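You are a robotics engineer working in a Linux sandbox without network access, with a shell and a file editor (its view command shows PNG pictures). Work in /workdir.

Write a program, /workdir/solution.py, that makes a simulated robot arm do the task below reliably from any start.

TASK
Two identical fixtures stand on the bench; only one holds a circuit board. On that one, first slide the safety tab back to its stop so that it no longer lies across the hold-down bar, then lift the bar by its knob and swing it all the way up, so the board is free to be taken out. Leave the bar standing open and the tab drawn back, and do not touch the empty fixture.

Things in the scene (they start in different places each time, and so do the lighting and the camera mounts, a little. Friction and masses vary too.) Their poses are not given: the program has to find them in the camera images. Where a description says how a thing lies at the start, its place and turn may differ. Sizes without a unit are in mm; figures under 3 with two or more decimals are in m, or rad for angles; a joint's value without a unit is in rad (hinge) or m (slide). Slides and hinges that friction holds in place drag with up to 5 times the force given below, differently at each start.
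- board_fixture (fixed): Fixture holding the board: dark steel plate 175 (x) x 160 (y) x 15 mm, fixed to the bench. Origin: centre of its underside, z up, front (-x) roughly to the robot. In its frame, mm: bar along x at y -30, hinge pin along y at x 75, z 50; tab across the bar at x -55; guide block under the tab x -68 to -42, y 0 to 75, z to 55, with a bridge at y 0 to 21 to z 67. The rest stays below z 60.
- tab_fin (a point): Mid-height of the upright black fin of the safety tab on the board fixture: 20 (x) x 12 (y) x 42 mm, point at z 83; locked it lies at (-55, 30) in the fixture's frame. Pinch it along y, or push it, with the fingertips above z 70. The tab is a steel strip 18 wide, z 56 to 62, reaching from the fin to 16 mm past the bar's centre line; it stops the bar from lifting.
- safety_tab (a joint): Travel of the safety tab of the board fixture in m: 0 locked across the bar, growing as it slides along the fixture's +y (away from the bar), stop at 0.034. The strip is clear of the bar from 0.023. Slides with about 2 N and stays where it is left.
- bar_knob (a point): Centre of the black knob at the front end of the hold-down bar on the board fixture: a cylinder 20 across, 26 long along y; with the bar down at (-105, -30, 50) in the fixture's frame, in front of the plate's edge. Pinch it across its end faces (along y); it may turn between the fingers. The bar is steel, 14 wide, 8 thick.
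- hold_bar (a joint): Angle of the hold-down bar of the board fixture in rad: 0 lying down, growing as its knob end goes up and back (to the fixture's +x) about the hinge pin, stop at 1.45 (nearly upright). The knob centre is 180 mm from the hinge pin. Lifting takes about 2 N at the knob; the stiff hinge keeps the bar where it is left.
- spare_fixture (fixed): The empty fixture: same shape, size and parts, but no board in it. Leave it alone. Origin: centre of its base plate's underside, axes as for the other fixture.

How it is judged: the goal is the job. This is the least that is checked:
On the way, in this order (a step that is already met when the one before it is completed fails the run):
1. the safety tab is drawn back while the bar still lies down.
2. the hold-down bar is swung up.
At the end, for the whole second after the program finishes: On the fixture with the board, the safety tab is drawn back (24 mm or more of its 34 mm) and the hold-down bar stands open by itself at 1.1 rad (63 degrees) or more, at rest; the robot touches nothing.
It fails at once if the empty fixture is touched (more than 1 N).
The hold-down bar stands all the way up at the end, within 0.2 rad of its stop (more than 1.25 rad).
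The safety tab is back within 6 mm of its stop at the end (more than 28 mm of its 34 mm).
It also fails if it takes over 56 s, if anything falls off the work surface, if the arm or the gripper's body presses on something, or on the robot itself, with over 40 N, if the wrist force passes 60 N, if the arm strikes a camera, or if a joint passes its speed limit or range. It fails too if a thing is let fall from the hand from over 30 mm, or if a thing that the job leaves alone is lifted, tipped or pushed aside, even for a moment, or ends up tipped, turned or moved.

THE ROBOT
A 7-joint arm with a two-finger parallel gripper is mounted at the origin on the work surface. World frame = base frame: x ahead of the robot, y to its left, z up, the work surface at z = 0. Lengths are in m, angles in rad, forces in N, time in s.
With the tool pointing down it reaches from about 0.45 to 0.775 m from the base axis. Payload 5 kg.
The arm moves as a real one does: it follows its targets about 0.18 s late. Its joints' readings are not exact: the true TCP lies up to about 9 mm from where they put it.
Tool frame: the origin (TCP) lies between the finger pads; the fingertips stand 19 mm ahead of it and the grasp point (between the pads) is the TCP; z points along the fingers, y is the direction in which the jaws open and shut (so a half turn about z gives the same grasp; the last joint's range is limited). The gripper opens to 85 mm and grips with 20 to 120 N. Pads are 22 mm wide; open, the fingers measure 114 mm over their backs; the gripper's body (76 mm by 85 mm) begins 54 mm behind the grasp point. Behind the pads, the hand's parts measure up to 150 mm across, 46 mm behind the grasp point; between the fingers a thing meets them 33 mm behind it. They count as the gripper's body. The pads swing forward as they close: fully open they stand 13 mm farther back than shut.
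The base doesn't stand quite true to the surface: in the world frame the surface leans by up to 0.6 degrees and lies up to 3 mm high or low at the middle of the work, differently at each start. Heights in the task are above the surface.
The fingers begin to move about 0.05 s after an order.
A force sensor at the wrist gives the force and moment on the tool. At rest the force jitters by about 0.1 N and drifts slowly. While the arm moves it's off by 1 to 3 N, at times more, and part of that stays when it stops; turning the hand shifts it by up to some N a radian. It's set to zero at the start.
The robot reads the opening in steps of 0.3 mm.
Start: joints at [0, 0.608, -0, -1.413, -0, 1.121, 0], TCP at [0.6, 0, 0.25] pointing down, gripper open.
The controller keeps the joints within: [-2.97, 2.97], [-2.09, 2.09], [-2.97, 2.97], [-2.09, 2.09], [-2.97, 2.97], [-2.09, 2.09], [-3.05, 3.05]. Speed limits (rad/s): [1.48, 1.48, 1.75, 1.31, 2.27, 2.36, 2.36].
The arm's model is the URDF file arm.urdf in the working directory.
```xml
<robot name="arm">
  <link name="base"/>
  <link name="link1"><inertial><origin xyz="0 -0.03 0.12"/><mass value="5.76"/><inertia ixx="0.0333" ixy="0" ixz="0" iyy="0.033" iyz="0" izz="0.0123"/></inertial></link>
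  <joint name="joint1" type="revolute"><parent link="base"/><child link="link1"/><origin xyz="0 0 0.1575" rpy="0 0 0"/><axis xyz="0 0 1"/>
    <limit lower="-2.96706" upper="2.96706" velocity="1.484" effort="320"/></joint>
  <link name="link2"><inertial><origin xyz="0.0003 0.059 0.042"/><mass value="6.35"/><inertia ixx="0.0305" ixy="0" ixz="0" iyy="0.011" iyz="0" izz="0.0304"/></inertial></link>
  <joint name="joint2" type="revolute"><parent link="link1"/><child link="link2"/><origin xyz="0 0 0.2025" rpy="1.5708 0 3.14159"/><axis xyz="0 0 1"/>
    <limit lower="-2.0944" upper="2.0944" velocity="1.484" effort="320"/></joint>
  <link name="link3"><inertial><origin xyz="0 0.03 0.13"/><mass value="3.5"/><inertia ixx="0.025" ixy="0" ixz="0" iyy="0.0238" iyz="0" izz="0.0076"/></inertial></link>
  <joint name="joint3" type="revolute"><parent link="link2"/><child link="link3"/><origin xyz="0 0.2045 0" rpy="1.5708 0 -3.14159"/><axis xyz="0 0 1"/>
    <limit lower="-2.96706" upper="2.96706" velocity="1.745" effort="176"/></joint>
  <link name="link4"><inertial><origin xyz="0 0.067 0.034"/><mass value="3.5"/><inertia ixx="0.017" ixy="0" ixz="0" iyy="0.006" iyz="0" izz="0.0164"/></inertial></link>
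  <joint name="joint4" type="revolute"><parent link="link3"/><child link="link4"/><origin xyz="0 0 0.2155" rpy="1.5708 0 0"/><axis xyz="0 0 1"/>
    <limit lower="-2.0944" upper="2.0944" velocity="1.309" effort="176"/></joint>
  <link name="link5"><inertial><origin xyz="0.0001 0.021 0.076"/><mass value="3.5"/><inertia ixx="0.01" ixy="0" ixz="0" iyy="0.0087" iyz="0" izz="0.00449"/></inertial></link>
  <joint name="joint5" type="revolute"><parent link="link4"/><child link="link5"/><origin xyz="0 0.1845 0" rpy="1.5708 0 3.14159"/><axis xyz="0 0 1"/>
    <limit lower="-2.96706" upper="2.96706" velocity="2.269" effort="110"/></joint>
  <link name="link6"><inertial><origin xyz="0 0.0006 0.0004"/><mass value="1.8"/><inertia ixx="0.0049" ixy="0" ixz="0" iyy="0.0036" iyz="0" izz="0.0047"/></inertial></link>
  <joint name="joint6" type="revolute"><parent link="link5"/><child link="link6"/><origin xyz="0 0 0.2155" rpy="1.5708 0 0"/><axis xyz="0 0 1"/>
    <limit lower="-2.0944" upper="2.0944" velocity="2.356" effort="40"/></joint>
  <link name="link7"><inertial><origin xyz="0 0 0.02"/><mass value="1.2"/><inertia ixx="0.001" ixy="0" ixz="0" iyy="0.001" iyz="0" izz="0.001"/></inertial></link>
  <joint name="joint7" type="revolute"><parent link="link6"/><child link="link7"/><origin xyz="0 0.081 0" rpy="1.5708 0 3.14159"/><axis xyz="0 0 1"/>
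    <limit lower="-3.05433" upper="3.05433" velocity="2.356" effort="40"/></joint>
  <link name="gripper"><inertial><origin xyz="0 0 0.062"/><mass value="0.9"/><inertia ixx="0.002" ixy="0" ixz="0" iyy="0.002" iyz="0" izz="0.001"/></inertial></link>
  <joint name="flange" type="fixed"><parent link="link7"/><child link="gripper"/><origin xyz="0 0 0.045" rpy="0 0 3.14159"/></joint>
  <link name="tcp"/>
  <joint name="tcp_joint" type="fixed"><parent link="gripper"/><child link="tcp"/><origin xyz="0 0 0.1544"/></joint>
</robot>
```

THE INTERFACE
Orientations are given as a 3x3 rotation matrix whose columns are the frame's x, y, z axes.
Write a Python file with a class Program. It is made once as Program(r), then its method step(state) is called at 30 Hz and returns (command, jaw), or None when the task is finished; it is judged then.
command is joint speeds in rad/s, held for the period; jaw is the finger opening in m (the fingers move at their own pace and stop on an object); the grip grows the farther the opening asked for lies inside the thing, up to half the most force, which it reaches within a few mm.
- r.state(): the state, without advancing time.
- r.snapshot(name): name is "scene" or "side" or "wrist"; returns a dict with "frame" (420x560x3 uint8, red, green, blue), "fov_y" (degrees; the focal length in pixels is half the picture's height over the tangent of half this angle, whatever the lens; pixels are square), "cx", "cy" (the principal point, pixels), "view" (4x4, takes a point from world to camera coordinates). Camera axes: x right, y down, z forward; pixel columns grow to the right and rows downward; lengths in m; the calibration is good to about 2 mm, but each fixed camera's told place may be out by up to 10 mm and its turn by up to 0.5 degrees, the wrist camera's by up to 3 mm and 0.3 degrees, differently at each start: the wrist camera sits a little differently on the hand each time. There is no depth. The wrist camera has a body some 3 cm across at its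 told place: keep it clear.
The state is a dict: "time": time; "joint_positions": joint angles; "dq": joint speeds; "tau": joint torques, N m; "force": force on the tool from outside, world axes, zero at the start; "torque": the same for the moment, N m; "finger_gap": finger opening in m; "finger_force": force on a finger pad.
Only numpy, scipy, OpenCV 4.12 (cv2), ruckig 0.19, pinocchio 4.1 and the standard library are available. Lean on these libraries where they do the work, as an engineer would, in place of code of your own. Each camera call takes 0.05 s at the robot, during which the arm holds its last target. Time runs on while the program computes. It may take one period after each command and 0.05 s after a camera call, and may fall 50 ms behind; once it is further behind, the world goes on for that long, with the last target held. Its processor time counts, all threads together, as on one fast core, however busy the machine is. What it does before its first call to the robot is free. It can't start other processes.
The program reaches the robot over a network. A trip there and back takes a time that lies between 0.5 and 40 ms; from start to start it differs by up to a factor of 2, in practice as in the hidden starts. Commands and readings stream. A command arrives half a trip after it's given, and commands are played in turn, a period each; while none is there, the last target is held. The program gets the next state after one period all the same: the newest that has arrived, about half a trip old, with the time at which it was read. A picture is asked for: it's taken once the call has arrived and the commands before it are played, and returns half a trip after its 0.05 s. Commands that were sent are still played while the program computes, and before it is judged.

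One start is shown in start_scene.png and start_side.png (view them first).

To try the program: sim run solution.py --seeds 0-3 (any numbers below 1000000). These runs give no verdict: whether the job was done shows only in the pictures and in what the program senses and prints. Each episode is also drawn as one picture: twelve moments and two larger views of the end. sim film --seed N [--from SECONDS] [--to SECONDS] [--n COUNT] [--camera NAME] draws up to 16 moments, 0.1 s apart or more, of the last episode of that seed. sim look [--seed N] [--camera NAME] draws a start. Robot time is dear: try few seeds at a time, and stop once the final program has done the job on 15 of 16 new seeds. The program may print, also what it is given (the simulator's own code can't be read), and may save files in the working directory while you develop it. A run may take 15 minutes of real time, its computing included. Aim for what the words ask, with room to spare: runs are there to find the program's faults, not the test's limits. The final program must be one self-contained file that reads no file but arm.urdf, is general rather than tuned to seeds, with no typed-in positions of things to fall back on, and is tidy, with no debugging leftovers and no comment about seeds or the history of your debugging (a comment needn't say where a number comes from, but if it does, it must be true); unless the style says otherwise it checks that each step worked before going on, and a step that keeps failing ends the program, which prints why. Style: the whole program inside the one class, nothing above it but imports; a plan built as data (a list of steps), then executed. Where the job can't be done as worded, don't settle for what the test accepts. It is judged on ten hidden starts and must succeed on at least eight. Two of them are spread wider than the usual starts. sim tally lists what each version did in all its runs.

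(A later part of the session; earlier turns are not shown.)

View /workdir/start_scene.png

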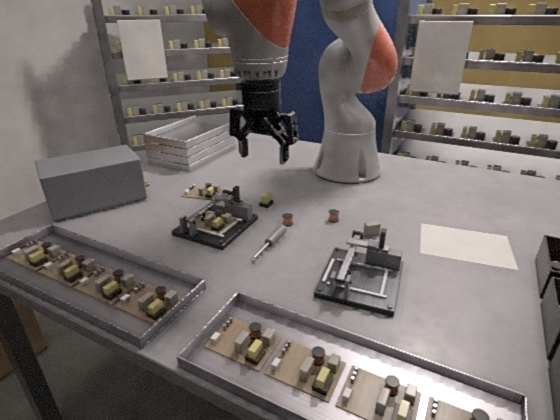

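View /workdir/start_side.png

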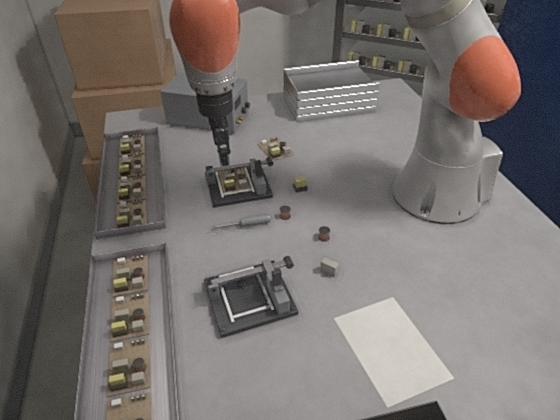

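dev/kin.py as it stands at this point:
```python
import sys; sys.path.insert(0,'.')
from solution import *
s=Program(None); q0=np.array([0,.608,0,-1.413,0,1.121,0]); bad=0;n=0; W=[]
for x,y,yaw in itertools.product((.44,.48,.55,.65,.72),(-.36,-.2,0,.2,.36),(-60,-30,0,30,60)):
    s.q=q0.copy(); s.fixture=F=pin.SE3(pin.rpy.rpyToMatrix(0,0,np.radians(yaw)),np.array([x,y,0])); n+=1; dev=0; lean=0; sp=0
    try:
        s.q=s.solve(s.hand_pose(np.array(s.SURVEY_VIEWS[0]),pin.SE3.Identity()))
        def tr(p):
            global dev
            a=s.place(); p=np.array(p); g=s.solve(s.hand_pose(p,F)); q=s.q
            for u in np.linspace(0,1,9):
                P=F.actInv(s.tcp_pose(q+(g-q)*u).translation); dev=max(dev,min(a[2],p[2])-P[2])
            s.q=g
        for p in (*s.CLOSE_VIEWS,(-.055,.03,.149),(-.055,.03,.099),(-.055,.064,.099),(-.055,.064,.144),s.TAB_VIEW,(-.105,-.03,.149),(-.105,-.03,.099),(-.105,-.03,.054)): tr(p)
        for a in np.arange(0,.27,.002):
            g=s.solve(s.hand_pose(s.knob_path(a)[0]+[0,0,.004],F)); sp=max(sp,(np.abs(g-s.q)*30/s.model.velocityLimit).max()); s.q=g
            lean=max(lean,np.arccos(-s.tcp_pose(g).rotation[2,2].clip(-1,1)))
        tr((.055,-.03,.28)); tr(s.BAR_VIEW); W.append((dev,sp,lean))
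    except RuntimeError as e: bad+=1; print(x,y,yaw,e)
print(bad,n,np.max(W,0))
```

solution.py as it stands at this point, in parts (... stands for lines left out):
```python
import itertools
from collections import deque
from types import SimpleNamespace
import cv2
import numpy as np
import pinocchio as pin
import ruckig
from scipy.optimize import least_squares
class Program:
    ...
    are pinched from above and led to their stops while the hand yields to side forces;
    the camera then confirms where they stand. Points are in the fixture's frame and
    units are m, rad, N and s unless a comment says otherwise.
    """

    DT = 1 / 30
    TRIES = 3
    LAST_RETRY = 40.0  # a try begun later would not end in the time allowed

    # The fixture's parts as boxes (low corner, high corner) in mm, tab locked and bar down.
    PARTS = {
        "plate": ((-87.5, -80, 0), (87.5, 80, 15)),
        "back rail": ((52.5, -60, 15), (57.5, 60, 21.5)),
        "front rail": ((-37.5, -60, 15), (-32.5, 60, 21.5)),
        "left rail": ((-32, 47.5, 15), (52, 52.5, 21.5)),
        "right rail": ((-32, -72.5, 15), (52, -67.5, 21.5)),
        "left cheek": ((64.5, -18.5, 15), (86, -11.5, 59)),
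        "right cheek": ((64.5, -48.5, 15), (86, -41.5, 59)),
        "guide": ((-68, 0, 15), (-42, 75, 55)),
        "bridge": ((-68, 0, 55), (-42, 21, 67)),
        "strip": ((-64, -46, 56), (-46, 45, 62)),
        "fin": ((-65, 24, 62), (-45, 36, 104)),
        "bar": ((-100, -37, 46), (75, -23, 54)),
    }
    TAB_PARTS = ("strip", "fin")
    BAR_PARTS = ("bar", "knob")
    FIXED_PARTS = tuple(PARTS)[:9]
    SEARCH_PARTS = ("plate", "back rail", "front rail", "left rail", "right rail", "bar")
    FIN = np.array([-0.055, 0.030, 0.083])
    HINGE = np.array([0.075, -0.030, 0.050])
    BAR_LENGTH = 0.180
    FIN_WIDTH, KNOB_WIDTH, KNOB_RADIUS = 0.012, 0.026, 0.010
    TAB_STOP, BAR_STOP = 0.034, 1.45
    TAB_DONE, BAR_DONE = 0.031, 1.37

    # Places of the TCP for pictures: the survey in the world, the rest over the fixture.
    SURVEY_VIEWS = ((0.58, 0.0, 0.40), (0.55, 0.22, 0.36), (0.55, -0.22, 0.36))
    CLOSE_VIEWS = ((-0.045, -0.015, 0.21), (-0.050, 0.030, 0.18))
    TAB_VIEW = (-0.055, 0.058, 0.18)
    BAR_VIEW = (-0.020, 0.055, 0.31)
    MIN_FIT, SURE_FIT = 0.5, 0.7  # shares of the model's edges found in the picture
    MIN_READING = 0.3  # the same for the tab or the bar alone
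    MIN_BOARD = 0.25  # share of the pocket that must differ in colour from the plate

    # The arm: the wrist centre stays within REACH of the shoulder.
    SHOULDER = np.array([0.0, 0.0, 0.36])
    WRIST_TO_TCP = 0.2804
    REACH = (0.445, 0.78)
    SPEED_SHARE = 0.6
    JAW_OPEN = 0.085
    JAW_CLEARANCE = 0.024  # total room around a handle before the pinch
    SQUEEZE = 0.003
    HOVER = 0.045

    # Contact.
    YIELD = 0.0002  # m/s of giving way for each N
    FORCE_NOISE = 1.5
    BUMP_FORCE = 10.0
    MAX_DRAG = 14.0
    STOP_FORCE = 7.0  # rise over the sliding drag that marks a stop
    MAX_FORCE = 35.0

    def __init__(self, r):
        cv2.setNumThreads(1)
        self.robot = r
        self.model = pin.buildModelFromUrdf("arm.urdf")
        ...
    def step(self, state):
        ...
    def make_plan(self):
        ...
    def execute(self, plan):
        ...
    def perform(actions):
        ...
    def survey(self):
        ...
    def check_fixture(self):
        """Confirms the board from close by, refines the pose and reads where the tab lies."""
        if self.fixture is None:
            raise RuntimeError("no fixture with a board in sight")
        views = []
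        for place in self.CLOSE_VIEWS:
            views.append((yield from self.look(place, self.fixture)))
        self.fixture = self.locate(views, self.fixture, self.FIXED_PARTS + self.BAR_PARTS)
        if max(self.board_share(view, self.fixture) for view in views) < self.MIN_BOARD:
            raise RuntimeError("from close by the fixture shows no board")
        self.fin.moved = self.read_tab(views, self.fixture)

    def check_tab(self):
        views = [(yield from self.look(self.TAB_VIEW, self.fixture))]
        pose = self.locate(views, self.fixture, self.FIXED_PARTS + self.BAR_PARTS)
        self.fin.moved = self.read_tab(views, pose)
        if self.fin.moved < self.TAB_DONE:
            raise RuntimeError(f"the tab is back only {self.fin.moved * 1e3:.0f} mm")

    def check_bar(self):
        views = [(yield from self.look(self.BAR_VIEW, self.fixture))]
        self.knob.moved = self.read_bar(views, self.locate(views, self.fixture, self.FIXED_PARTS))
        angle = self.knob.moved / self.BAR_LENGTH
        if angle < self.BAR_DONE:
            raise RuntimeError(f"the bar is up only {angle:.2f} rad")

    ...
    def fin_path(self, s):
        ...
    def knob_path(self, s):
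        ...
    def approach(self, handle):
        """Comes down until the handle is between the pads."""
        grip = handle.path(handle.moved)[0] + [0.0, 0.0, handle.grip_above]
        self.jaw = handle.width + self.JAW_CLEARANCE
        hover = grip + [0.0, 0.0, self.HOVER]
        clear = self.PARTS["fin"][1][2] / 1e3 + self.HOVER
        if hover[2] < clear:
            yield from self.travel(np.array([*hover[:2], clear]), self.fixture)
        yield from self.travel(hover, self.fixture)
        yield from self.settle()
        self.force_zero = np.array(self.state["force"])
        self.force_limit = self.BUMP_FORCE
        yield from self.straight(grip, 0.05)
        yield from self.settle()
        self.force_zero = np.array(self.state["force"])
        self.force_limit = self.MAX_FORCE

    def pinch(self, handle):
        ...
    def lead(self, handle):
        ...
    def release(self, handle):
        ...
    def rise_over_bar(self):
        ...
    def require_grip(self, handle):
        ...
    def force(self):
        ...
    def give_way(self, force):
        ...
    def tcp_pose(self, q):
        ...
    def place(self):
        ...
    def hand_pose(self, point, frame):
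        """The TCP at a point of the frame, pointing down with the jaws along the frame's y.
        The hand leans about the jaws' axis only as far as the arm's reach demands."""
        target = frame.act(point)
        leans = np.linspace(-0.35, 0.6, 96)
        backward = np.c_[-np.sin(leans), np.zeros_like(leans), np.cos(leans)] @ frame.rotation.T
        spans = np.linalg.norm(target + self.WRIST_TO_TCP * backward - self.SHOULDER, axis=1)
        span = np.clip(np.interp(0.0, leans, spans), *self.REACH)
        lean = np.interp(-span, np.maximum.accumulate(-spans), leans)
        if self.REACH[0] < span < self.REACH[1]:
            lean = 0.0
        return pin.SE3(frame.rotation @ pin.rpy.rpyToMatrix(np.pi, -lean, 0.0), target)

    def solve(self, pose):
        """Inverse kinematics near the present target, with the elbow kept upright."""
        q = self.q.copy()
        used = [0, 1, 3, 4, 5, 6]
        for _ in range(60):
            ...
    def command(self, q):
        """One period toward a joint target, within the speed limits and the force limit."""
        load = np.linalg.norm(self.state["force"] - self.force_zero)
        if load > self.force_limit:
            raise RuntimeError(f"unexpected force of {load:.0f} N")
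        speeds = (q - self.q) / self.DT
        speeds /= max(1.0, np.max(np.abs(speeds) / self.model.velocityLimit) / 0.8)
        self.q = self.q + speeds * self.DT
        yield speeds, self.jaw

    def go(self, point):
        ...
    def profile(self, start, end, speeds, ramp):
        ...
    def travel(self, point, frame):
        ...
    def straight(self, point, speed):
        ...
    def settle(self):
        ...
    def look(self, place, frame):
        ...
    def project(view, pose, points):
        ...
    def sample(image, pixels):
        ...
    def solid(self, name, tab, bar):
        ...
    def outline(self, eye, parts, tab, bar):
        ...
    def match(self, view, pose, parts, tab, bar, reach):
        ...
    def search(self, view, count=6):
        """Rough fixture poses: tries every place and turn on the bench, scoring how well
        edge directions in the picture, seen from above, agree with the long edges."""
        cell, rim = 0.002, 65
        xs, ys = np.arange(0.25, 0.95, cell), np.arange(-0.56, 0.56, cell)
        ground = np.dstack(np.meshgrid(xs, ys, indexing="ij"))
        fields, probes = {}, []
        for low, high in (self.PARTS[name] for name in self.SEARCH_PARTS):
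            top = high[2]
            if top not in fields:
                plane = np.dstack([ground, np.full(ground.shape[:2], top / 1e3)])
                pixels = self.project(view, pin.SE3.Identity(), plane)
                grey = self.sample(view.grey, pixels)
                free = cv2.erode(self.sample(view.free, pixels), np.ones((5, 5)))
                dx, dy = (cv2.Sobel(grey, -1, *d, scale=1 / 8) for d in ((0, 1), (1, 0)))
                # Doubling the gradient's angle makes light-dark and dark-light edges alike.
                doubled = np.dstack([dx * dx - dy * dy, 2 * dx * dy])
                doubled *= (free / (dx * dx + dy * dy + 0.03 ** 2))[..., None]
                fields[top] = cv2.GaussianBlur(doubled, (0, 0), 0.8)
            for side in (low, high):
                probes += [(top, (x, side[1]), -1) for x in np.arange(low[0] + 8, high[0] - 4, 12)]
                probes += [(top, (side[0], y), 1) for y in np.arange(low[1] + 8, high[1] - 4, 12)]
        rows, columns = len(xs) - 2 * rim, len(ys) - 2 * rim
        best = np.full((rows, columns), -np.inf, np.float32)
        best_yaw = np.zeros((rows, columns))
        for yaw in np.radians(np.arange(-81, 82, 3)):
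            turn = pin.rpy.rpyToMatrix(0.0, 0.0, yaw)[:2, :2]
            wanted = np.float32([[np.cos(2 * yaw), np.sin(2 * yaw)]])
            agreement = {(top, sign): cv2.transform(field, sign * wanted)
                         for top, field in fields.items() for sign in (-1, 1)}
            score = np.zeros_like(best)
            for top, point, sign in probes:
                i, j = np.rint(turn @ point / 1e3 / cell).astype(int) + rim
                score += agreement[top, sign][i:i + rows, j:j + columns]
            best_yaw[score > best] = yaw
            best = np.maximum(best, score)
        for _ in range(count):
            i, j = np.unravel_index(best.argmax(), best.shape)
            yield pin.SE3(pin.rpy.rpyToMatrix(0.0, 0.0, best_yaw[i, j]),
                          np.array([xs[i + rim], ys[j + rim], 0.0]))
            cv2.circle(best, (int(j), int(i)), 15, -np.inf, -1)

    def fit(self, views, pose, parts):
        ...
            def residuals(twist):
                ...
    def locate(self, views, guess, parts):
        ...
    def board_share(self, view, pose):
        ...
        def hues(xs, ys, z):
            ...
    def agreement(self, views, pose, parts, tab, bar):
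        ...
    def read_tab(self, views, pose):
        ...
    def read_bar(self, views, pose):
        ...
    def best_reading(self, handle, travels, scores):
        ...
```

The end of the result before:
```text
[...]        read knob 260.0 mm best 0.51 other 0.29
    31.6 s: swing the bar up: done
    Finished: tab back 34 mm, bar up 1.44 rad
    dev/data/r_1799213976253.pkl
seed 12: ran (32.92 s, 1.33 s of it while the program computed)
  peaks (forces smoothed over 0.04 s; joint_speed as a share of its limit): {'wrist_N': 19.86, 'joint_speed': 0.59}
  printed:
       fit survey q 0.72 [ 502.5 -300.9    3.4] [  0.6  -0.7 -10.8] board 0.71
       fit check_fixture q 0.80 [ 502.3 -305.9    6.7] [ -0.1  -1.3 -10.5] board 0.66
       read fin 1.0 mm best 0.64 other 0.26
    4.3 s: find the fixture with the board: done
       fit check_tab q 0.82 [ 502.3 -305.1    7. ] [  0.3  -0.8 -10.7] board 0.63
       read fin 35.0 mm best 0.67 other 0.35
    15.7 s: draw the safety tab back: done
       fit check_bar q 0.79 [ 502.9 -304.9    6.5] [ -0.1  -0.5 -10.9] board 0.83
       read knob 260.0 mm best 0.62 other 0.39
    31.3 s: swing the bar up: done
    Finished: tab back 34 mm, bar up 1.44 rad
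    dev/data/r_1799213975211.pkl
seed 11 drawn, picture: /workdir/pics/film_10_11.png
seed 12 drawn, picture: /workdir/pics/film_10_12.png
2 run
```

```bash
cd /workdir; sed -i 's/W.append((dev,sp,lean))/W.append((dev,sp,lean)); (sp>.6 or lean>.3) and print("   ",x,y,yaw,"r %.2f rel %.0f sp %.2f lean %.2f dev %.3f"%(np.hypot(x,y),yaw-np.degrees(np.arctan2(y,x)),sp,lean,dev))/' dev/kin.py; python3 dev/kin.py; sim tally
```

View /workdir/pics/film_10_11.png

```text
0.44 0 -60 [0.362 0.076 0.149] is out of reach
0.44 0 -30 [0.334 0.027 0.099] is out of reach
    0.44 0 0 r 0.44 rel 0 sp 0.14 lean 0.35 dev 0.000
    0.44 0 30 r 0.44 rel 30 sp 0.13 lean 0.33 dev 0.000
0.44 0 60 [ 0.357 -0.016  0.099] is out of reach
    0.48 0 -60 r 0.48 rel -60 sp 0.13 lean 0.31 dev 0.000
    0.65 -0.36 60 r 0.74 rel 89 sp 10.70 lean 0.60 dev 0.000
0.65 0.36 -60 [0.678 0.44  0.099] is out of reach
    0.72 -0.36 -60 r 0.80 rel -33 sp 0.28 lean 0.31 dev 0.000
    0.72 -0.36 -30 r 0.80 rel -3 sp 0.31 lean 0.35 dev 0.000
    0.72 -0.36 0 r 0.80 rel 27 sp 0.24 lean 0.43 dev 0.000
    0.72 -0.36 30 r 0.80 rel 57 sp 0.18 lean 0.60 dev 0.000
0.72 -0.36 60 [ 0.71  -0.406  0.21 ] is out of reach
    0.72 -0.2 60 r 0.75 rel 76 sp 0.12 lean 0.36 dev 0.000
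0.72 0.36 -60 [0.721 0.418 0.18 ] is out of reach
    0.72 0.36 -30 r 0.80 rel -57 sp 0.19 lean 0.30 dev 0.003
    0.72 0.36 0 r 0.80 rel -27 sp 0.29 lean 0.32 dev 0.000
    0.72 0.36 30 r 0.80 rel 3 sp 0.31 lean 0.36 dev 0.000
    0.72 0.36 60 r 0.80 rel 33 sp 0.22 lean 0.46 dev 0.000
6 125 [ 0.01184552 10.69693824  0.60000001]
version 1, dev/collect.py: 2 runs, on seeds 0-1; peak wrist force 2 N, highest fall 0 mm, largest shift of a thing to be left alone 0 mm
version 2, dev/dbg.py: 2 runs, on seeds 0-1; peak wrist force 22 N, highest fall 0 mm, largest shift of a thing to be left alone 0 mm
version 3, dev/dbg.py: 6 runs, on seeds 6-9,11-12; peak wrist force 23 N, highest fall 0 mm, largest shift of a thing to be left alone 0 mm
The program as it stands hasn't run.
```

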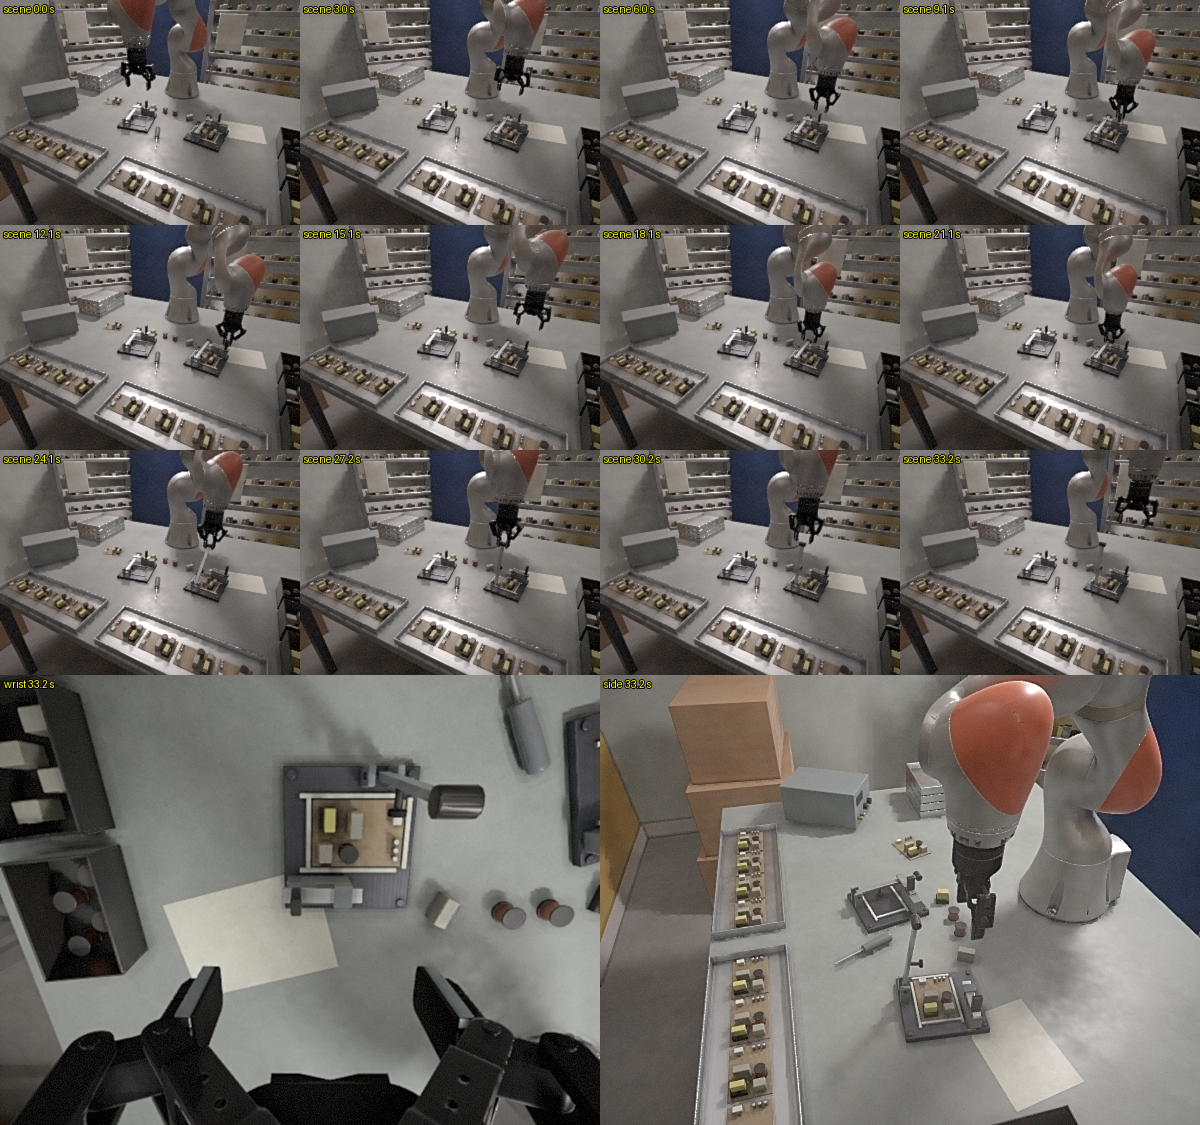

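```bash
cd /workdir; python3 - <<'EOF'
s=open('solution.py').read()
def between(a,b,new):
    global s
    i=s.index(a); j=s.index(b,i); s=s[:i]+new+s[j:]
def rep(a,b):
    global s
    assert s.count(a)==1,a; s=s.replace(a,b)
rep("LAST_RETRY = 40.0  # a try begun later would not end in the time allowed","LAST_RETRY = 39.0  # a try begun later might not end in the time allowed")
rep("(0.55, 0.22, 0.36), (0.55, -0.22, 0.36)","(0.51, 0.24, 0.38), (0.51, -0.24, 0.38)")
rep("np.arange(0.25, 0.95, cell), np.arange(-0.56, 0.56, cell)","np.arange(0.22, 0.93, cell), np.arange(-0.58, 0.58, cell)")
rep("self.straight(grip, 0.05)","self.straight(grip, 0.03)")
rep("BUMP_FORCE = 10.0","BUMP_FORCE = 7.0")
rep('''        pose = self.locate(views, self.fixture, self.FIXED_PARTS + self.BAR_PARTS)
        self.fin.moved = self.read_tab(views, pose)
''','''        self.fixture = self.locate(views, self.fixture, self.FIXED_PARTS + self.BAR_PARTS)
        self.fin.moved = self.read_tab(views, self.fixture)
''')
rep('''        self.knob.moved = self.read_bar(views, self.locate(views, self.fixture, self.FIXED_PARTS))
''','''        self.fixture = self.locate(views, self.fixture, self.FIXED_PARTS)
        self.knob.moved = self.read_bar(views, self.fixture)
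''')
between("        leans = np.linspace","        return pin.SE3(frame.rotation @",'''        lean = 0.0
        span = np.linalg.norm(target + self.WRIST_TO_TCP * frame.rotation[:, 2] - self.SHOULDER)
        if not self.REACH[0] <= span <= self.REACH[1]:
            leans = np.linspace(0.6, -0.35, 96)
            backward = np.c_[-np.sin(leans), np.zeros_like(leans), np.cos(leans)] @ frame.rotation.T
            spans = np.linalg.norm(target + self.WRIST_TO_TCP * backward - self.SHOULDER, axis=1)
            lean = np.interp(np.clip(span, *self.REACH), np.maximum.accumulate(spans), leans)
''')
rep('''        if load > self.force_limit:
''','''        if load > self.force_limit:
            # The target runs ahead of the arm: take it back to behind where the arm is now.
            self.force_limit = np.inf
            behind = self.state["joint_positions"] - 0.1 * self.state["dq"]
            for _ in range(6):
                yield from self.command(behind)
''')
rep("    SPEED_SHARE = 0.6\n    JAW_OPEN","    SPEED_SHARE = 0.6  # of the joints' speed limits\n\n    # The hand.\n    JAW_OPEN")
rep("    SQUEEZE = 0.003\n    HOVER = 0.045\n","    SQUEEZE = 0.003  # how far inside a handle the jaws are asked to shut\n    HOVER = 0.045  # height over a grip at which the fingertips are clear of the handle\n")
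rep("    MAX_DRAG = 14.0\n","    MAX_DRAG = 14.0  # the stiffest slide or hinge, with the pads' own friction\n")
rep('''    FIXED_PARTS = tuple(PARTS)[:9]
''','''    FIXED_PARTS = ("plate", "back rail", "front rail", "left rail", "right rail",
                   "left cheek", "right cheek", "guide", "bridge")
''')
open('solution.py','w').write(s)
EOF
python3 dev/kin.py | tail -1
cat solution.py dev/wrap.txt > dev/fault.py; cat >> dev/fault.py <<'EOF'

Logged = Program
class Program(Logged):
    done=set()
    def approach(s,h):
        if h.name=='fin' and 'fin' not in s.done:      # a pad lands on top of the fin
            s.done.add('fin'); h.moved+=0.017
        yield from Logged.approach(s,h)
    def require_grip(s,h):
        if h.name=='knob' and h.moved>0.12 and 'knob' not in s.done:   # hold lost half way up
            s.done.add('knob'); raise RuntimeError('injected slip')
        Logged.require_grip(s,h)
EOF
sim run dev/fault.py --seeds 3
```

```text
6 125 [0.01226398 7.63642079 0.6       ]
seed 3: ran (44.99 s, 1.28 s of it while the program computed)
  peaks (forces smoothed over 0.04 s; joint_speed as a share of its limit): {'wrist_N': 47.49, 'joint_speed': 0.48}
  printed:
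       fit survey q 0.84 [ 613.1 -143.6    1.1] [ 0.1 -0.7 -4.1] board 0.65
       fit check_fixture q 0.79 [ 612.6 -145.9    2. ] [ 0.2 -1.2 -4.1] board 0.66
       read fin 3.0 mm best 0.64 other 0.29
    4.0 s: find the fixture with the board: done
    6.4 s: draw the safety tab back, try 1: unexpected force of 13 N
       fit check_tab q 0.74 [ 612.5 -145.3    2.4] [ 0.5 -0.7 -4.3] board 0.61
       read fin 3.0 mm best 0.56 other 0.33
    7.8 s: draw the safety tab back, try 1: the tab is back only 3 mm
       fit check_tab q 0.76 [ 612.4 -145.4    2.5] [ 0.4 -0.8 -4.2] board 0.61
       read fin 34.0 mm best 0.74 other 0.44
    18.9 s: draw the safety tab back: done
    26.7 s: swing the bar up, try 1: injected slip
       fit check_bar q 0.86 [ 612.9 -144.7    1.7] [ 0.2 -0.5 -4.3] board 0.67
       read knob 120.0 mm best 0.68 other 0.54
    30.2 s: swing the bar up, try 1: the bar is up only 0.67 rad
       fit check_bar q 0.80 [ 612.9 -144.6    1.9] [ 0.1 -0.2 -4.2] board 0.81
       read knob 258.0 mm best 0.54 other 0.30
    43.4 s: swing the bar up: done
    Finished: tab back 34 mm, bar up 1.43 rad
    dev/data/r_1799214096344.pkl
seed 3 drawn, picture: /workdir/pics/film_11_3.png
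1 run
```

```bash
cd /workdir; sed -i 's/self.straight(grip, 0.03)/self.straight(grip, 0.024)/' solution.py; cat solution.py; awk 'length>104{print FILENAME": "FNR": "length}' solution.py
```

```text
import itertools
from collections import deque
from types import SimpleNamespace

import cv2
import numpy as np
import pinocchio as pin
import ruckig
from scipy.optimize import least_squares


class Program:
    """Draws back the safety tab of the fixture with the board and swings its bar up.

    The fixture is found by fitting an edge model to wrist camera pictures. Tab and bar
    are pinched from above and led to their stops while the hand yields to side forces;
    the camera then confirms where they stand. Points are in the fixture's frame and
    units are m, rad, N and s unless a comment says otherwise.
    """

    DT = 1 / 30
    TRIES = 3
    LAST_RETRY = 39.0  # a try begun later might not end in the time allowed

    # The fixture's parts as boxes (low corner, high corner) in mm, tab locked and bar down.
    PARTS = {
        "plate": ((-87.5, -80, 0), (87.5, 80, 15)),
        "back rail": ((52.5, -60, 15), (57.5, 60, 21.5)),
        "front rail": ((-37.5, -60, 15), (-32.5, 60, 21.5)),
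        "left rail": ((-32, 47.5, 15), (52, 52.5, 21.5)),
        "right rail": ((-32, -72.5, 15), (52, -67.5, 21.5)),
        "left cheek": ((64.5, -18.5, 15), (86, -11.5, 59)),
        "right cheek": ((64.5, -48.5, 15), (86, -41.5, 59)),
        "guide": ((-68, 0, 15), (-42, 75, 55)),
        "bridge": ((-68, 0, 55), (-42, 21, 67)),
        "strip": ((-64, -46, 56), (-46, 45, 62)),
        "fin": ((-65, 24, 62), (-45, 36, 104)),
        "bar": ((-100, -37, 46), (75, -23, 54)),
    }
    TAB_PARTS = ("strip", "fin")
    BAR_PARTS = ("bar", "knob")
    FIXED_PARTS = ("plate", "back rail", "front rail", "left rail", "right rail",
                   "left cheek", "right cheek", "guide", "bridge")
    SEARCH_PARTS = ("plate", "back rail", "front rail", "left rail", "right rail", "bar")
    FIN = np.array([-0.055, 0.030, 0.083])
    HINGE = np.array([0.075, -0.030, 0.050])
    BAR_LENGTH = 0.180
    FIN_WIDTH, KNOB_WIDTH, KNOB_RADIUS = 0.012, 0.026, 0.010
    TAB_STOP, BAR_STOP = 0.034, 1.45
    TAB_DONE, BAR_DONE = 0.031, 1.37

    # Places of the TCP for pictures: the survey in the world, the rest over the fixture.
    SURVEY_VIEWS = ((0.58, 0.0, 0.40), (0.51, 0.24, 0.38), (0.51, -0.24, 0.38))
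    CLOSE_VIEWS = ((-0.045, -0.015, 0.21), (-0.050, 0.030, 0.18))
    TAB_VIEW = (-0.055, 0.058, 0.18)
    BAR_VIEW = (-0.020, 0.055, 0.31)
    MIN_FIT, SURE_FIT = 0.5, 0.7  # shares of the model's edges found in the picture
    MIN_READING = 0.3  # the same for the tab or the bar alone
    MIN_BOARD = 0.25  # share of the pocket that must differ in colour from the plate

    # The arm: the wrist centre stays within REACH of the shoulder.
    SHOULDER = np.array([0.0, 0.0, 0.36])
    WRIST_TO_TCP = 0.2804
    REACH = (0.445, 0.78)
    SPEED_SHARE = 0.6  # of the joints' speed limits

    # The hand.
    JAW_OPEN = 0.085
    JAW_CLEARANCE = 0.024  # total room around a handle before the pinch
    SQUEEZE = 0.003  # how far inside a handle the jaws are asked to shut
    HOVER = 0.045  # height over a grip at which the fingertips are clear of the handle

    # Contact.
    YIELD = 0.0002  # m/s of giving way for each N
    FORCE_NOISE = 1.5
    BUMP_FORCE = 7.0
    MAX_DRAG = 14.0  # the stiffest slide or hinge, with the pads' own friction
    STOP_FORCE = 7.0  # rise over the sliding drag that marks a stop
    MAX_FORCE = 35.0

    def __init__(self, r):
        cv2.setNumThreads(1)
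        self.robot = r
        self.model = pin.buildModelFromUrdf("arm.urdf")
        self.data = self.model.createData()
        self.tcp = self.model.getFrameId("tcp")
        self.state = None
        self.q = None  # joint target: the sum of all commands given
        self.jaw = self.JAW_OPEN
        self.force_zero = np.zeros(3)
        self.force_limit = np.inf
        self.fixture = None  # pose of the fixture with the board
        # The two handles; "moved" and "stop" are distances along the handle's path.
        self.fin = SimpleNamespace(
            name="fin", path=self.fin_path, moved=0.0, stop=self.TAB_STOP,
            width=self.FIN_WIDTH, grip_above=0.016, speed=0.020)
        self.knob = SimpleNamespace(
            name="knob", path=self.knob_path, moved=0.0, stop=self.BAR_STOP * self.BAR_LENGTH,
            width=self.KNOB_WIDTH, grip_above=0.004, speed=0.060)
        self.surveys = itertools.cycle(self.SURVEY_VIEWS)
        self.script = self.execute(self.make_plan())

    def step(self, state):
        self.state = state
        if self.q is None:
            self.q = np.array(state["joint_positions"], float)
        return next(self.script, None)

    # ---------------------------------------------------------------- the plan

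    def make_plan(self):
        """The steps, each with three lists of (action, arguments...): the work, how to get
        clear whether or not the work went well, and the check that decides on a new try."""
        fin, knob = self.fin, self.knob
        return [
            dict(name="find the fixture with the board",
                 work=[(self.survey,)],
                 clear=[],
                 check=[(self.check_fixture,)]),
            dict(name="draw the safety tab back",
                 work=[(self.approach, fin), (self.pinch, fin), (self.lead, fin)],
                 clear=[(self.release, fin)],
                 check=[(self.check_tab,)]),
            dict(name="swing the bar up",
                 work=[(self.approach, knob), (self.pinch, knob), (self.lead, knob)],
                 clear=[(self.release, knob), (self.rise_over_bar,)],
                 check=[(self.check_bar,)]),
        ]

    def execute(self, plan):
        for step in plan:
            for attempt in itertools.count(1):
                for phase in ("work", "clear", "check"):
                    fault = yield from self.perform(step[phase])
                    if fault:
                        print(f"{self.state['time']:.1f} s: {step['name']}, try {attempt}: {fault}")
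                if not fault:
                    print(f"{self.state['time']:.1f} s: {step['name']}: done")
                    break
                if attempt == self.TRIES or self.state["time"] > self.LAST_RETRY:
                    print(f"Giving up, could not {step['name']}: {fault}")
                    return
        print(f"Finished: tab back {self.fin.moved * 1e3:.0f} mm, "
              f"bar up {self.knob.moved / self.BAR_LENGTH:.2f} rad")

    @staticmethod
    def perform(actions):
        """Runs the actions in turn; returns the reason if one of them fails."""
        try:
            for action, *arguments in actions:
                yield from action(*arguments)
        except RuntimeError as fault:
            return str(fault)
        return None

    # ---------------------------------------------------------------- looking actions

    def survey(self):
        """Looks over the bench and keeps the best fitting fixture that shows a board."""
        self.fixture = None
        view = yield from self.look(next(self.surveys), pin.SE3.Identity())
        parts = self.FIXED_PARTS + self.BAR_PARTS
        fits = [self.fit([view], guess, parts) for guess in self.search(view)]
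        fits = [fit for fit in fits if self.board_share(view, fit[0]) > self.MIN_BOARD]
        if fits:
            self.fixture = self.locate([view], max(fits, key=lambda fit: fit[1])[0], parts)

    def check_fixture(self):
        """Confirms the board from close by, refines the pose and reads where the tab lies."""
        if self.fixture is None:
            raise RuntimeError("no fixture with a board in sight")
        views = []
        for place in self.CLOSE_VIEWS:
            views.append((yield from self.look(place, self.fixture)))
        self.fixture = self.locate(views, self.fixture, self.FIXED_PARTS + self.BAR_PARTS)
        if max(self.board_share(view, self.fixture) for view in views) < self.MIN_BOARD:
            raise RuntimeError("from close by the fixture shows no board")
        self.fin.moved = self.read_tab(views, self.fixture)

    def check_tab(self):
        views = [(yield from self.look(self.TAB_VIEW, self.fixture))]
        self.fixture = self.locate(views, self.fixture, self.FIXED_PARTS + self.BAR_PARTS)
        self.fin.moved = self.read_tab(views, self.fixture)
        if self.fin.moved < self.TAB_DONE:
            raise RuntimeError(f"the tab is back only {self.fin.moved * 1e3:.0f} mm")

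    def check_bar(self):
        views = [(yield from self.look(self.BAR_VIEW, self.fixture))]
        self.fixture = self.locate(views, self.fixture, self.FIXED_PARTS)
        self.knob.moved = self.read_bar(views, self.fixture)
        angle = self.knob.moved / self.BAR_LENGTH
        if angle < self.BAR_DONE:
            raise RuntimeError(f"the bar is up only {angle:.2f} rad")

    # ---------------------------------------------------------------- handling actions

    def fin_path(self, s):
        """The fin's place and direction of motion after it has moved by s."""
        return self.FIN + [0.0, s, 0.0], np.array([0.0, 1.0, 0.0])

    def knob_path(self, s):
        """The knob's place and direction of motion after it has moved by s on its arc."""
        cos, sin = np.cos(s / self.BAR_LENGTH), np.sin(s / self.BAR_LENGTH)
        return self.HINGE + self.BAR_LENGTH * np.array([-cos, 0.0, sin]), np.array([sin, 0.0, cos])

    def approach(self, handle):
        """Comes down until the handle is between the pads."""
        grip = handle.path(handle.moved)[0] + [0.0, 0.0, handle.grip_above]
        self.jaw = handle.width + self.JAW_CLEARANCE
        hover = grip + [0.0, 0.0, self.HOVER]
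        clear = self.PARTS["fin"][1][2] / 1e3 + self.HOVER
        if hover[2] < clear:
            yield from self.travel(np.array([*hover[:2], clear]), self.fixture)
        yield from self.travel(hover, self.fixture)
        yield from self.settle()
        self.force_zero = np.array(self.state["force"])
        self.force_limit = self.BUMP_FORCE
        yield from self.straight(grip, 0.024)
        yield from self.settle()
        self.force_zero = np.array(self.state["force"])
        self.force_limit = self.MAX_FORCE

    def pinch(self, handle):
        """Shuts the jaws slowly, moving toward whichever pad touches first."""
        place = self.place()
        shut = handle.width - self.SQUEEZE
        calm = 0
        for _ in range(round(4.0 / self.DT)):
            force = self.force()
            touching = abs(force[1]) > 4.0
            if not touching or self.state["finger_force"] > 10.0:
                pace = 0.04 if self.jaw > handle.width + 0.010 else 0.012
                self.jaw = max(shut, self.jaw - pace * self.DT)
            place += self.give_way(force) * [1.0, 3.0, 1.0]
            yield from self.go(place)
            calm = calm + 1 if self.jaw <= shut and not touching else 0
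            if calm >= 6:
                break
        self.require_grip(handle)

    def lead(self, handle):
        """Leads the handle along its path until its stop pushes back."""
        s = handle.moved
        offset = self.place() - handle.path(s)[0]
        creep, margin = 0.005, 0.005
        speed, drags = 0.0, deque([self.MAX_DRAG] * 30, maxlen=30)
        while s < handle.stop + 3 * margin:
            self.require_grip(handle)
            handle.moved = min(s, handle.stop)
            tangent = handle.path(s)[1]
            force = self.force()
            drag = -force @ tangent
            room = max(handle.stop - margin - s, 0.0)
            if drag > (self.MAX_DRAG if room else np.median(drags)) + self.STOP_FORCE:
                return
            if room:
                drags.append(drag)
            speed = min(speed + 0.06 * self.DT, handle.speed, creep + 2.0 * room)
            s += speed * self.DT
            offset += self.give_way(force + drag * tangent)
            yield from self.go(handle.path(s)[0] + offset)
        raise RuntimeError(f"the {handle.name} met no stop")

    def release(self, handle):
        """Takes the load off the handle, opens the jaws and rises clear of it."""
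        self.force_limit = np.inf
        place = self.place()
        for _ in range(round(1.0 / self.DT)):
            if np.linalg.norm(self.force()) < 5.0:
                break
            place += self.give_way(self.force())
            yield from self.go(place)
        self.jaw = handle.width + self.JAW_CLEARANCE
        for _ in range(round(1.5 / self.DT)):
            if self.state["finger_gap"] > self.jaw - 0.004:
                break
            yield from self.command(self.q)
        yield from self.straight(place + [0.0, 0.0, self.HOVER], 0.08)
        self.jaw = self.JAW_OPEN

    def rise_over_bar(self):
        """Goes up until the fingertips pass over the bar at any angle."""
        place = self.place()
        safe = self.HINGE[2] + self.BAR_LENGTH + self.HOVER
        if place[2] < safe:
            yield from self.travel(np.array([*place[:2], safe]), self.fixture)

    def require_grip(self, handle):
        gap = self.state["finger_gap"]
        if abs(gap - handle.width) > 0.004 or self.state["finger_force"] < 3.0:
            raise RuntimeError(f"no hold of the {handle.name} (jaws at {gap * 1e3:.1f} mm)")

    def force(self):
        """The contact force on the hand, in the fixture's axes."""
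        return self.fixture.rotation.T @ (self.state["force"] - self.force_zero)

    def give_way(self, force):
        """The shift of the hand in one period that yields to a force."""
        excess = force - np.clip(force, -self.FORCE_NOISE, self.FORCE_NOISE)
        return self.YIELD * self.DT * excess

    # ---------------------------------------------------------------- arm motion

    def tcp_pose(self, q):
        pin.framesForwardKinematics(self.model, self.data, q)
        return self.data.oMf[self.tcp].copy()

    def place(self):
        """The commanded place of the TCP."""
        return self.fixture.actInv(self.tcp_pose(self.q).translation)

    def hand_pose(self, point, frame):
        """The TCP at a point of the frame, pointing down with the jaws along the frame's y.
        The hand leans about the jaws' axis only as far as the arm's reach demands."""
        target = frame.act(point)
        lean = 0.0
        span = np.linalg.norm(target + self.WRIST_TO_TCP * frame.rotation[:, 2] - self.SHOULDER)
        if not self.REACH[0] <= span <= self.REACH[1]:
            leans = np.linspace(0.6, -0.35, 96)
            backward = np.c_[-np.sin(leans), np.zeros_like(leans), np.cos(leans)] @ frame.rotation.T
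            spans = np.linalg.norm(target + self.WRIST_TO_TCP * backward - self.SHOULDER, axis=1)
            lean = np.interp(np.clip(span, *self.REACH), np.maximum.accumulate(spans), leans)
        return pin.SE3(frame.rotation @ pin.rpy.rpyToMatrix(np.pi, -lean, 0.0), target)

    def solve(self, pose):
        """Inverse kinematics near the present target, with the elbow kept upright."""
        q = self.q.copy()
        used = [0, 1, 3, 4, 5, 6]
< truncated lines 329-343 >
...e_limit:
            # The target runs ahead of the arm: take it back to behind where the arm is now.
            self.force_limit = np.inf
            behind = self.state["joint_positions"] - 0.1 * self.state["dq"]
            for _ in range(6):
                yield from self.command(behind)
            raise RuntimeError(f"unexpected force of {load:.0f} N")
        speeds = (q - self.q) / self.DT
        speeds /= max(1.0, np.max(np.abs(speeds) / self.model.velocityLimit) / 0.8)
        self.q = self.q + speeds * self.DT
        yield speeds, self.jaw

    def go(self, point):
        yield from self.command(self.solve(self.hand_pose(point, self.fixture)))

    def profile(self, start, end, speeds, ramp):
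        """Smooth rest-to-rest samples of the straight line from start to end, one a period."""
        request, trajectory = ruckig.InputParameter(len(start)), ruckig.Trajectory(len(start))
        request.current_position, request.target_position = list(start), list(end)
        request.max_velocity = list(speeds)
        request.max_acceleration = list(speeds / ramp)
        request.max_jerk = list(3 * speeds / ramp ** 2)
        request.synchronization = ruckig.Synchronization.Phase
        ruckig.Ruckig(len(start)).calculate(request, trajectory)
        for time in np.arange(self.DT, trajectory.duration + self.DT, self.DT):
            yield np.array(trajectory.at_time(min(time, trajectory.duration))[0])

    def travel(self, point, frame):
        """A move through free air."""
        goal = self.solve(self.hand_pose(point, frame))
        for q in self.profile(self.q, goal, self.SPEED_SHARE * self.model.velocityLimit, 0.35):
            yield from self.command(q)

    def straight(self, point, speed):
        for waypoint in self.profile(self.place(), point, np.full(3, speed), 0.2):
            yield from self.go(waypoint)

    def settle(self):
        """Waits until the arm has caught up with its target."""
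        for _ in range(round(0.8 / self.DT)):
            yield from self.command(self.q)
            if np.abs(self.state["joint_positions"] - self.q).max() < 6e-4:
                break

    # ---------------------------------------------------------------- vision

    def look(self, place, frame):
        """A wrist camera picture from a place, with its gradients and the area free of the hand."""
        yield from self.travel(np.array(place), frame)
        yield from self.settle()
        shot = self.robot.snapshot("wrist")
        grey = cv2.cvtColor(shot["frame"], cv2.COLOR_RGB2GRAY).astype(np.float32)
        grey = cv2.GaussianBlur(np.log(grey + 20), (0, 0), 0.8)
        free = np.ones(grey.shape, np.uint8)
        free[255:, :225] = free[255:, 365:] = free[355:] = 0
        return SimpleNamespace(
            colour=cv2.GaussianBlur(shot["frame"].astype(np.float32), (0, 0), 1.0),
            grey=grey, free=free,
            gradient=np.dstack([cv2.Sobel(grey, -1, *d, scale=1 / 8) for d in ((1, 0), (0, 1))]),
            focal=grey.shape[0] / 2 / np.tan(np.radians(shot["fov_y"]) / 2),
            centre=np.array([shot["cx"], shot["cy"]]), camera=pin.SE3(np.array(shot["view"])))

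    @staticmethod
    def project(view, pose, points):
        to_camera = view.camera * pose
        seen = points @ to_camera.rotation.T + to_camera.translation
        return seen[..., :2] / seen[..., 2:] * view.focal + view.centre

    @staticmethod
    def sample(image, pixels):
        grid = pixels.astype(np.float32).reshape(len(pixels), -1, 2)
        values = cv2.remap(image, grid, None, cv2.INTER_LINEAR)
        return values.reshape(pixels.shape[:-1] + image.shape[2:])

    def solid(self, name, tab, bar):
        """A part as a convex prism along y, with the fin moved by tab and the knob by bar:
        its cross section's corners (x, z) counterclockwise, and its two ends in y."""
        if name == "knob":
            turns = np.linspace(0.0, 2 * np.pi, 16, endpoint=False)
            centre = self.knob_path(0.0)[0]
            corners = centre[::2] + self.KNOB_RADIUS * np.c_[np.cos(turns), np.sin(turns)]
            ends = centre[1] + np.array([-0.5, 0.5]) * self.KNOB_WIDTH
        else:
            (x0, y0, z0), (x1, y1, z1) = np.array(self.PARTS[name]) / 1e3
            corners, ends = np.array([(x0, z0), (x1, z0), (x1, z1), (x0, z1)]), np.array([y0, y1])
        if name in self.TAB_PARTS:
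            ends = ends + tab
        elif name in self.BAR_PARTS:
            turn = pin.rpy.rpyToMatrix(0.0, bar / self.BAR_LENGTH, 0.0)[::2, ::2]
            corners = self.HINGE[::2] + (corners - self.HINGE[::2]) @ turn.T
        return corners, ends

    def outline(self, eye, parts, tab, bar):
        """Points on the parts' outlines that the eye can see, and the outlines' directions."""
        edges, faces = [], []
        for name in (*self.PARTS, "knob"):
            corners, ends = self.solid(name, tab, bar)
            near, far = (np.insert(corners, 1, y, axis=1) for y in ends)
            sides = np.cross([0.0, 1.0, 0.0], np.roll(near, -1, axis=0) - near)
            normals = np.vstack([sides, [0.0, -1.0, 0.0], [0.0, 1.0, 0.0]])
            levels = (normals * np.vstack([near, near[0], far[0]])).sum(1)
            faces.append((normals, levels))
            if name in parts:
                # An edge is on the outline if the eye sees just one of its two faces.
                *seen, near_seen, far_seen = normals @ eye > levels
                for i in range(len(corners)):
                    edges += [(near[i - 1], near[i])] * int(seen[i - 1] != near_seen)
                    edges += [(far[i - 1], far[i])] * int(seen[i - 1] != far_seen)
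                    edges += [(near[i], far[i])] * int(seen[i - 1] != seen[i])
        starts, finishes = np.array(edges).transpose(1, 0, 2)
        lengths = np.linalg.norm(finishes - starts, axis=1)
        counts = np.maximum(lengths // 0.003, 1).astype(int)
        edge = np.repeat(np.arange(len(edges)), counts)
        shares = np.concatenate([(np.arange(count) + 0.5) / count for count in counts])
        spans = (finishes - starts)[edge]
        points = starts[edge] + shares[:, None] * spans
        hidden = np.zeros(len(points), bool)
        for normals, levels in faces:
            slopes = (eye - points) @ normals.T + 1e-15
            crossings = (levels - points @ normals.T) / slopes
            enter = np.where(slopes < 0, crossings, 1e-3).max(1)
            leave = np.where(slopes > 0, crossings, 1.0).min(1)
            hidden |= leave > np.maximum(enter, 1e-3)
        return points[~hidden], (spans / lengths[edge, None])[~hidden]

    def match(self, view, pose, parts, tab, bar, reach):
        """Pairs outline points with picture edges up to reach pixels away; the distance is
        infinite where there is no edge."""
        eye = (view.camera * pose).inverse().translation
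        points, directions = self.outline(eye, parts, tab, bar)
        pixels = self.project(view, pose, points)
        tangents = self.project(view, pose, points + 1e-3 * directions) - pixels
        lengths = np.linalg.norm(tangents, axis=1) + 1e-9
        tangents /= lengths[:, None]
        normals = tangents[:, ::-1] * [-1.0, 1.0]
        shifts = np.arange(-reach, reach + 0.01, 0.25)
        gradients = self.sample(view.gradient, pixels[:, None] + shifts[:, None] * normals[:, None])
        across = np.abs(np.einsum("ijk,ik->ij", gradients, normals))
        along = np.abs(np.einsum("ijk,ik->ij", gradients, tangents))
        edge = (across > 0.015) & (across > 2 * along)
        edge[:, 1:-1] &= (across[:, 1:-1] >= across[:, :-2]) & (across[:, 1:-1] > across[:, 2:])
        edge[:, [0, -1]] = False
        merit = edge * across / (across + 0.04) * np.exp(-1.5 * (shifts / reach) ** 2)
        shift = shifts[merit.argmax(1)]
        usable = (self.sample(view.free, pixels) > 0) & (lengths > 0.1)
        return SimpleNamespace(
            points=points[usable], directions=directions[usable], lengths=lengths[usable],
            normals=normals[usable], found=(pixels + shift[:, None] * normals)[usable],
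            distances=np.where(edge.any(1), np.abs(shift), np.inf)[usable])

    def search(self, view, count=6):
        """Rough fixture poses: tries every place and turn on the bench, scoring how well
        edge directions in the picture, seen from above, agree with the long edges."""
        cell, rim = 0.002, 65
        xs, ys = np.arange(0.22, 0.93, cell), np.arange(-0.58, 0.58, cell)
        ground = np.dstack(np.meshgrid(xs, ys, indexing="ij"))
        fields, probes = {}, []
        for low, high in (self.PARTS[name] for name in self.SEARCH_PARTS):
            top = high[2]
            if top not in fields:
                plane = np.dstack([ground, np.full(ground.shape[:2], top / 1e3)])
                pixels = self.project(view, pin.SE3.Identity(), plane)
                grey = self.sample(view.grey, pixels)
                free = cv2.erode(self.sample(view.free, pixels), np.ones((5, 5)))
                dx, dy = (cv2.Sobel(grey, -1, *d, scale=1 / 8) for d in ((0, 1), (1, 0)))
                # Doubling the gradient's angle makes light-dark and dark-light edges alike.
                doubled = np.dstack([dx * dx - dy * dy, 2 * dx * dy])
                doubled *= (free / (dx * dx + dy * dy + 0.03 ** 2))[..., None]
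                fields[top] = cv2.GaussianBlur(doubled, (0, 0), 0.8)
            for side in (low, high):
                probes += [(top, (x, side[1]), -1) for x in np.arange(low[0] + 8, high[0] - 4, 12)]
                probes += [(top, (side[0], y), 1) for y in np.arange(low[1] + 8, high[1] - 4, 12)]
        rows, columns = len(xs) - 2 * rim, len(ys) - 2 * rim
        best = np.full((rows, columns), -np.inf, np.float32)
        best_yaw = np.zeros((rows, columns))
        for yaw in np.radians(np.arange(-81, 82, 3)):
            turn = pin.rpy.rpyToMatrix(0.0, 0.0, yaw)[:2, :2]
            wanted = np.float32([[np.cos(2 * yaw), np.sin(2 * yaw)]])
            agreement = {(top, sign): cv2.transform(field, sign * wanted)
                         for top, field in fields.items() for sign in (-1, 1)}
            score = np.zeros_like(best)
            for top, point, sign in probes:
                i, j = np.rint(turn @ point / 1e3 / cell).astype(int) + rim
                score += agreement[top, sign][i:i + rows, j:j + columns]
            best_yaw[score > best] = yaw
            best = np.maximum(best, score)
        for _ in range(count):
            i, j = np.unravel_index(best.argmax(), best.shape)
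            yield pin.SE3(pin.rpy.rpyToMatrix(0.0, 0.0, best_yaw[i, j]),
                          np.array([xs[i + rim], ys[j + rim], 0.0]))
            cv2.circle(best, (int(j), int(i)), 15, -np.inf, -1)

    def fit(self, views, pose, parts):
        """Refines a fixture pose on the edges. Returns it and the share of edges that agree."""
        for reach in (6, 4, 3, 2, 2):
            matches = [self.match(view, pose, parts, self.fin.moved, self.knob.moved, reach)
                       for view in views]
            distances = np.concatenate([match.distances for match in matches])
            if np.isfinite(distances).sum() < 100:
                return pose, 0.0

            def residuals(twist):
                moved = pose * pin.exp6(twist)
                misses = [((self.project(view, moved, match.points) - match.found) * match.normals).sum(1)
                          for view, match in zip(views, matches)]
                misses = np.concatenate(misses)[np.isfinite(distances)] / (reach / 4)
                # The fixture stands nearly level on the bench.
                level = [moved.translation[2] / 0.003, *moved.rotation[:2, 2] / 0.003]
                return np.r_[np.sign(misses) * np.sqrt(np.log1p(misses ** 2)), level]

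            twist = least_squares(residuals, np.zeros(6), x_scale=[1e-3] * 3 + [1e-2] * 3,
                                  method="lm", max_nfev=6).x
            pose = pose * pin.exp6(twist)
        return pose, np.mean(distances <= 1.0)

    def locate(self, views, guess, parts):
        """A fit that is also tried a rail's width to each side, where it might have stuck."""
        pose, quality = self.fit(views, guess, parts)
        if quality < self.SURE_FIT:
            hops = [pin.SE3(np.eye(3), sign * 0.006 * axis) for axis in np.eye(3)[:2] for sign in (-1, 1)]
            fits = [(pose, quality)] + [self.fit(views, pose * hop, parts) for hop in hops]
            pose, quality = max(fits, key=lambda fit: fit[1])
        if quality < self.MIN_FIT:
            raise RuntimeError(f"only {quality:.0%} of the fixture's edges are found")
        return pose

    def board_share(self, view, pose):
        """The share of the pocket between the rails whose hue is not the bare plate's."""
        def hues(xs, ys, z):
            pixels = self.project(view, pose, np.array(list(itertools.product(xs, ys, [z]))) / 1e3)
            colours = np.log(self.sample(view.colour, pixels) + 20)
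            return (colours - colours.mean(1, keepdims=True))[self.sample(view.free, pixels) > 0]

        plate = hues(range(62, 84, 3), range(5, 60, 3), 15)
        pocket = hues(range(-26, 48, 3), range(-62, 44, 3), 20)
        if len(plate) < 20 or len(pocket) < 300:
            return 0.0
        return np.mean(np.linalg.norm(pocket - np.median(plate, axis=0), axis=1) > 0.12)

    def agreement(self, views, pose, parts, tab, bar):
        """How much of the moving parts' outline lies on picture edges, from 0 to 1. Edges
        along y count little: they stay in place as the tab slides."""
        matches = [self.match(view, pose, parts, tab, bar, 4) for view in views]
        weights = np.concatenate([match.lengths for match in matches])
        if parts == self.TAB_PARTS:
            weights *= 1.0 - np.concatenate([match.directions[:, 1] for match in matches]) ** 2
        distances = np.concatenate([match.distances for match in matches])
        return weights @ np.exp(-(distances / 2.0) ** 2) / max(weights.sum(), 20.0)

    def read_tab(self, views, pose):
        """How far the fin has moved."""
        travels = np.arange(-0.002, self.fin.stop + 0.0025, 0.001)
        scores = [self.agreement(views, pose, self.TAB_PARTS, s, self.knob.moved) for s in travels]
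        return self.best_reading(self.fin, travels, scores)

    def read_bar(self, views, pose):
        """How far the knob has moved on its arc."""
        travels = np.arange(0.0, self.knob.stop + 0.008, 0.002)
        scores = [self.agreement(views, pose, self.BAR_PARTS, self.fin.moved, s) for s in travels]
        return self.best_reading(self.knob, travels, scores)

    def best_reading(self, handle, travels, scores):
        if max(scores) < self.MIN_READING:
            raise RuntimeError(f"cannot make out the {handle.name}")
        return np.clip(travels[np.argmax(scores)], 0.0, handle.stop)
solution.py: 546: 106
solution.py: 562: 106
```

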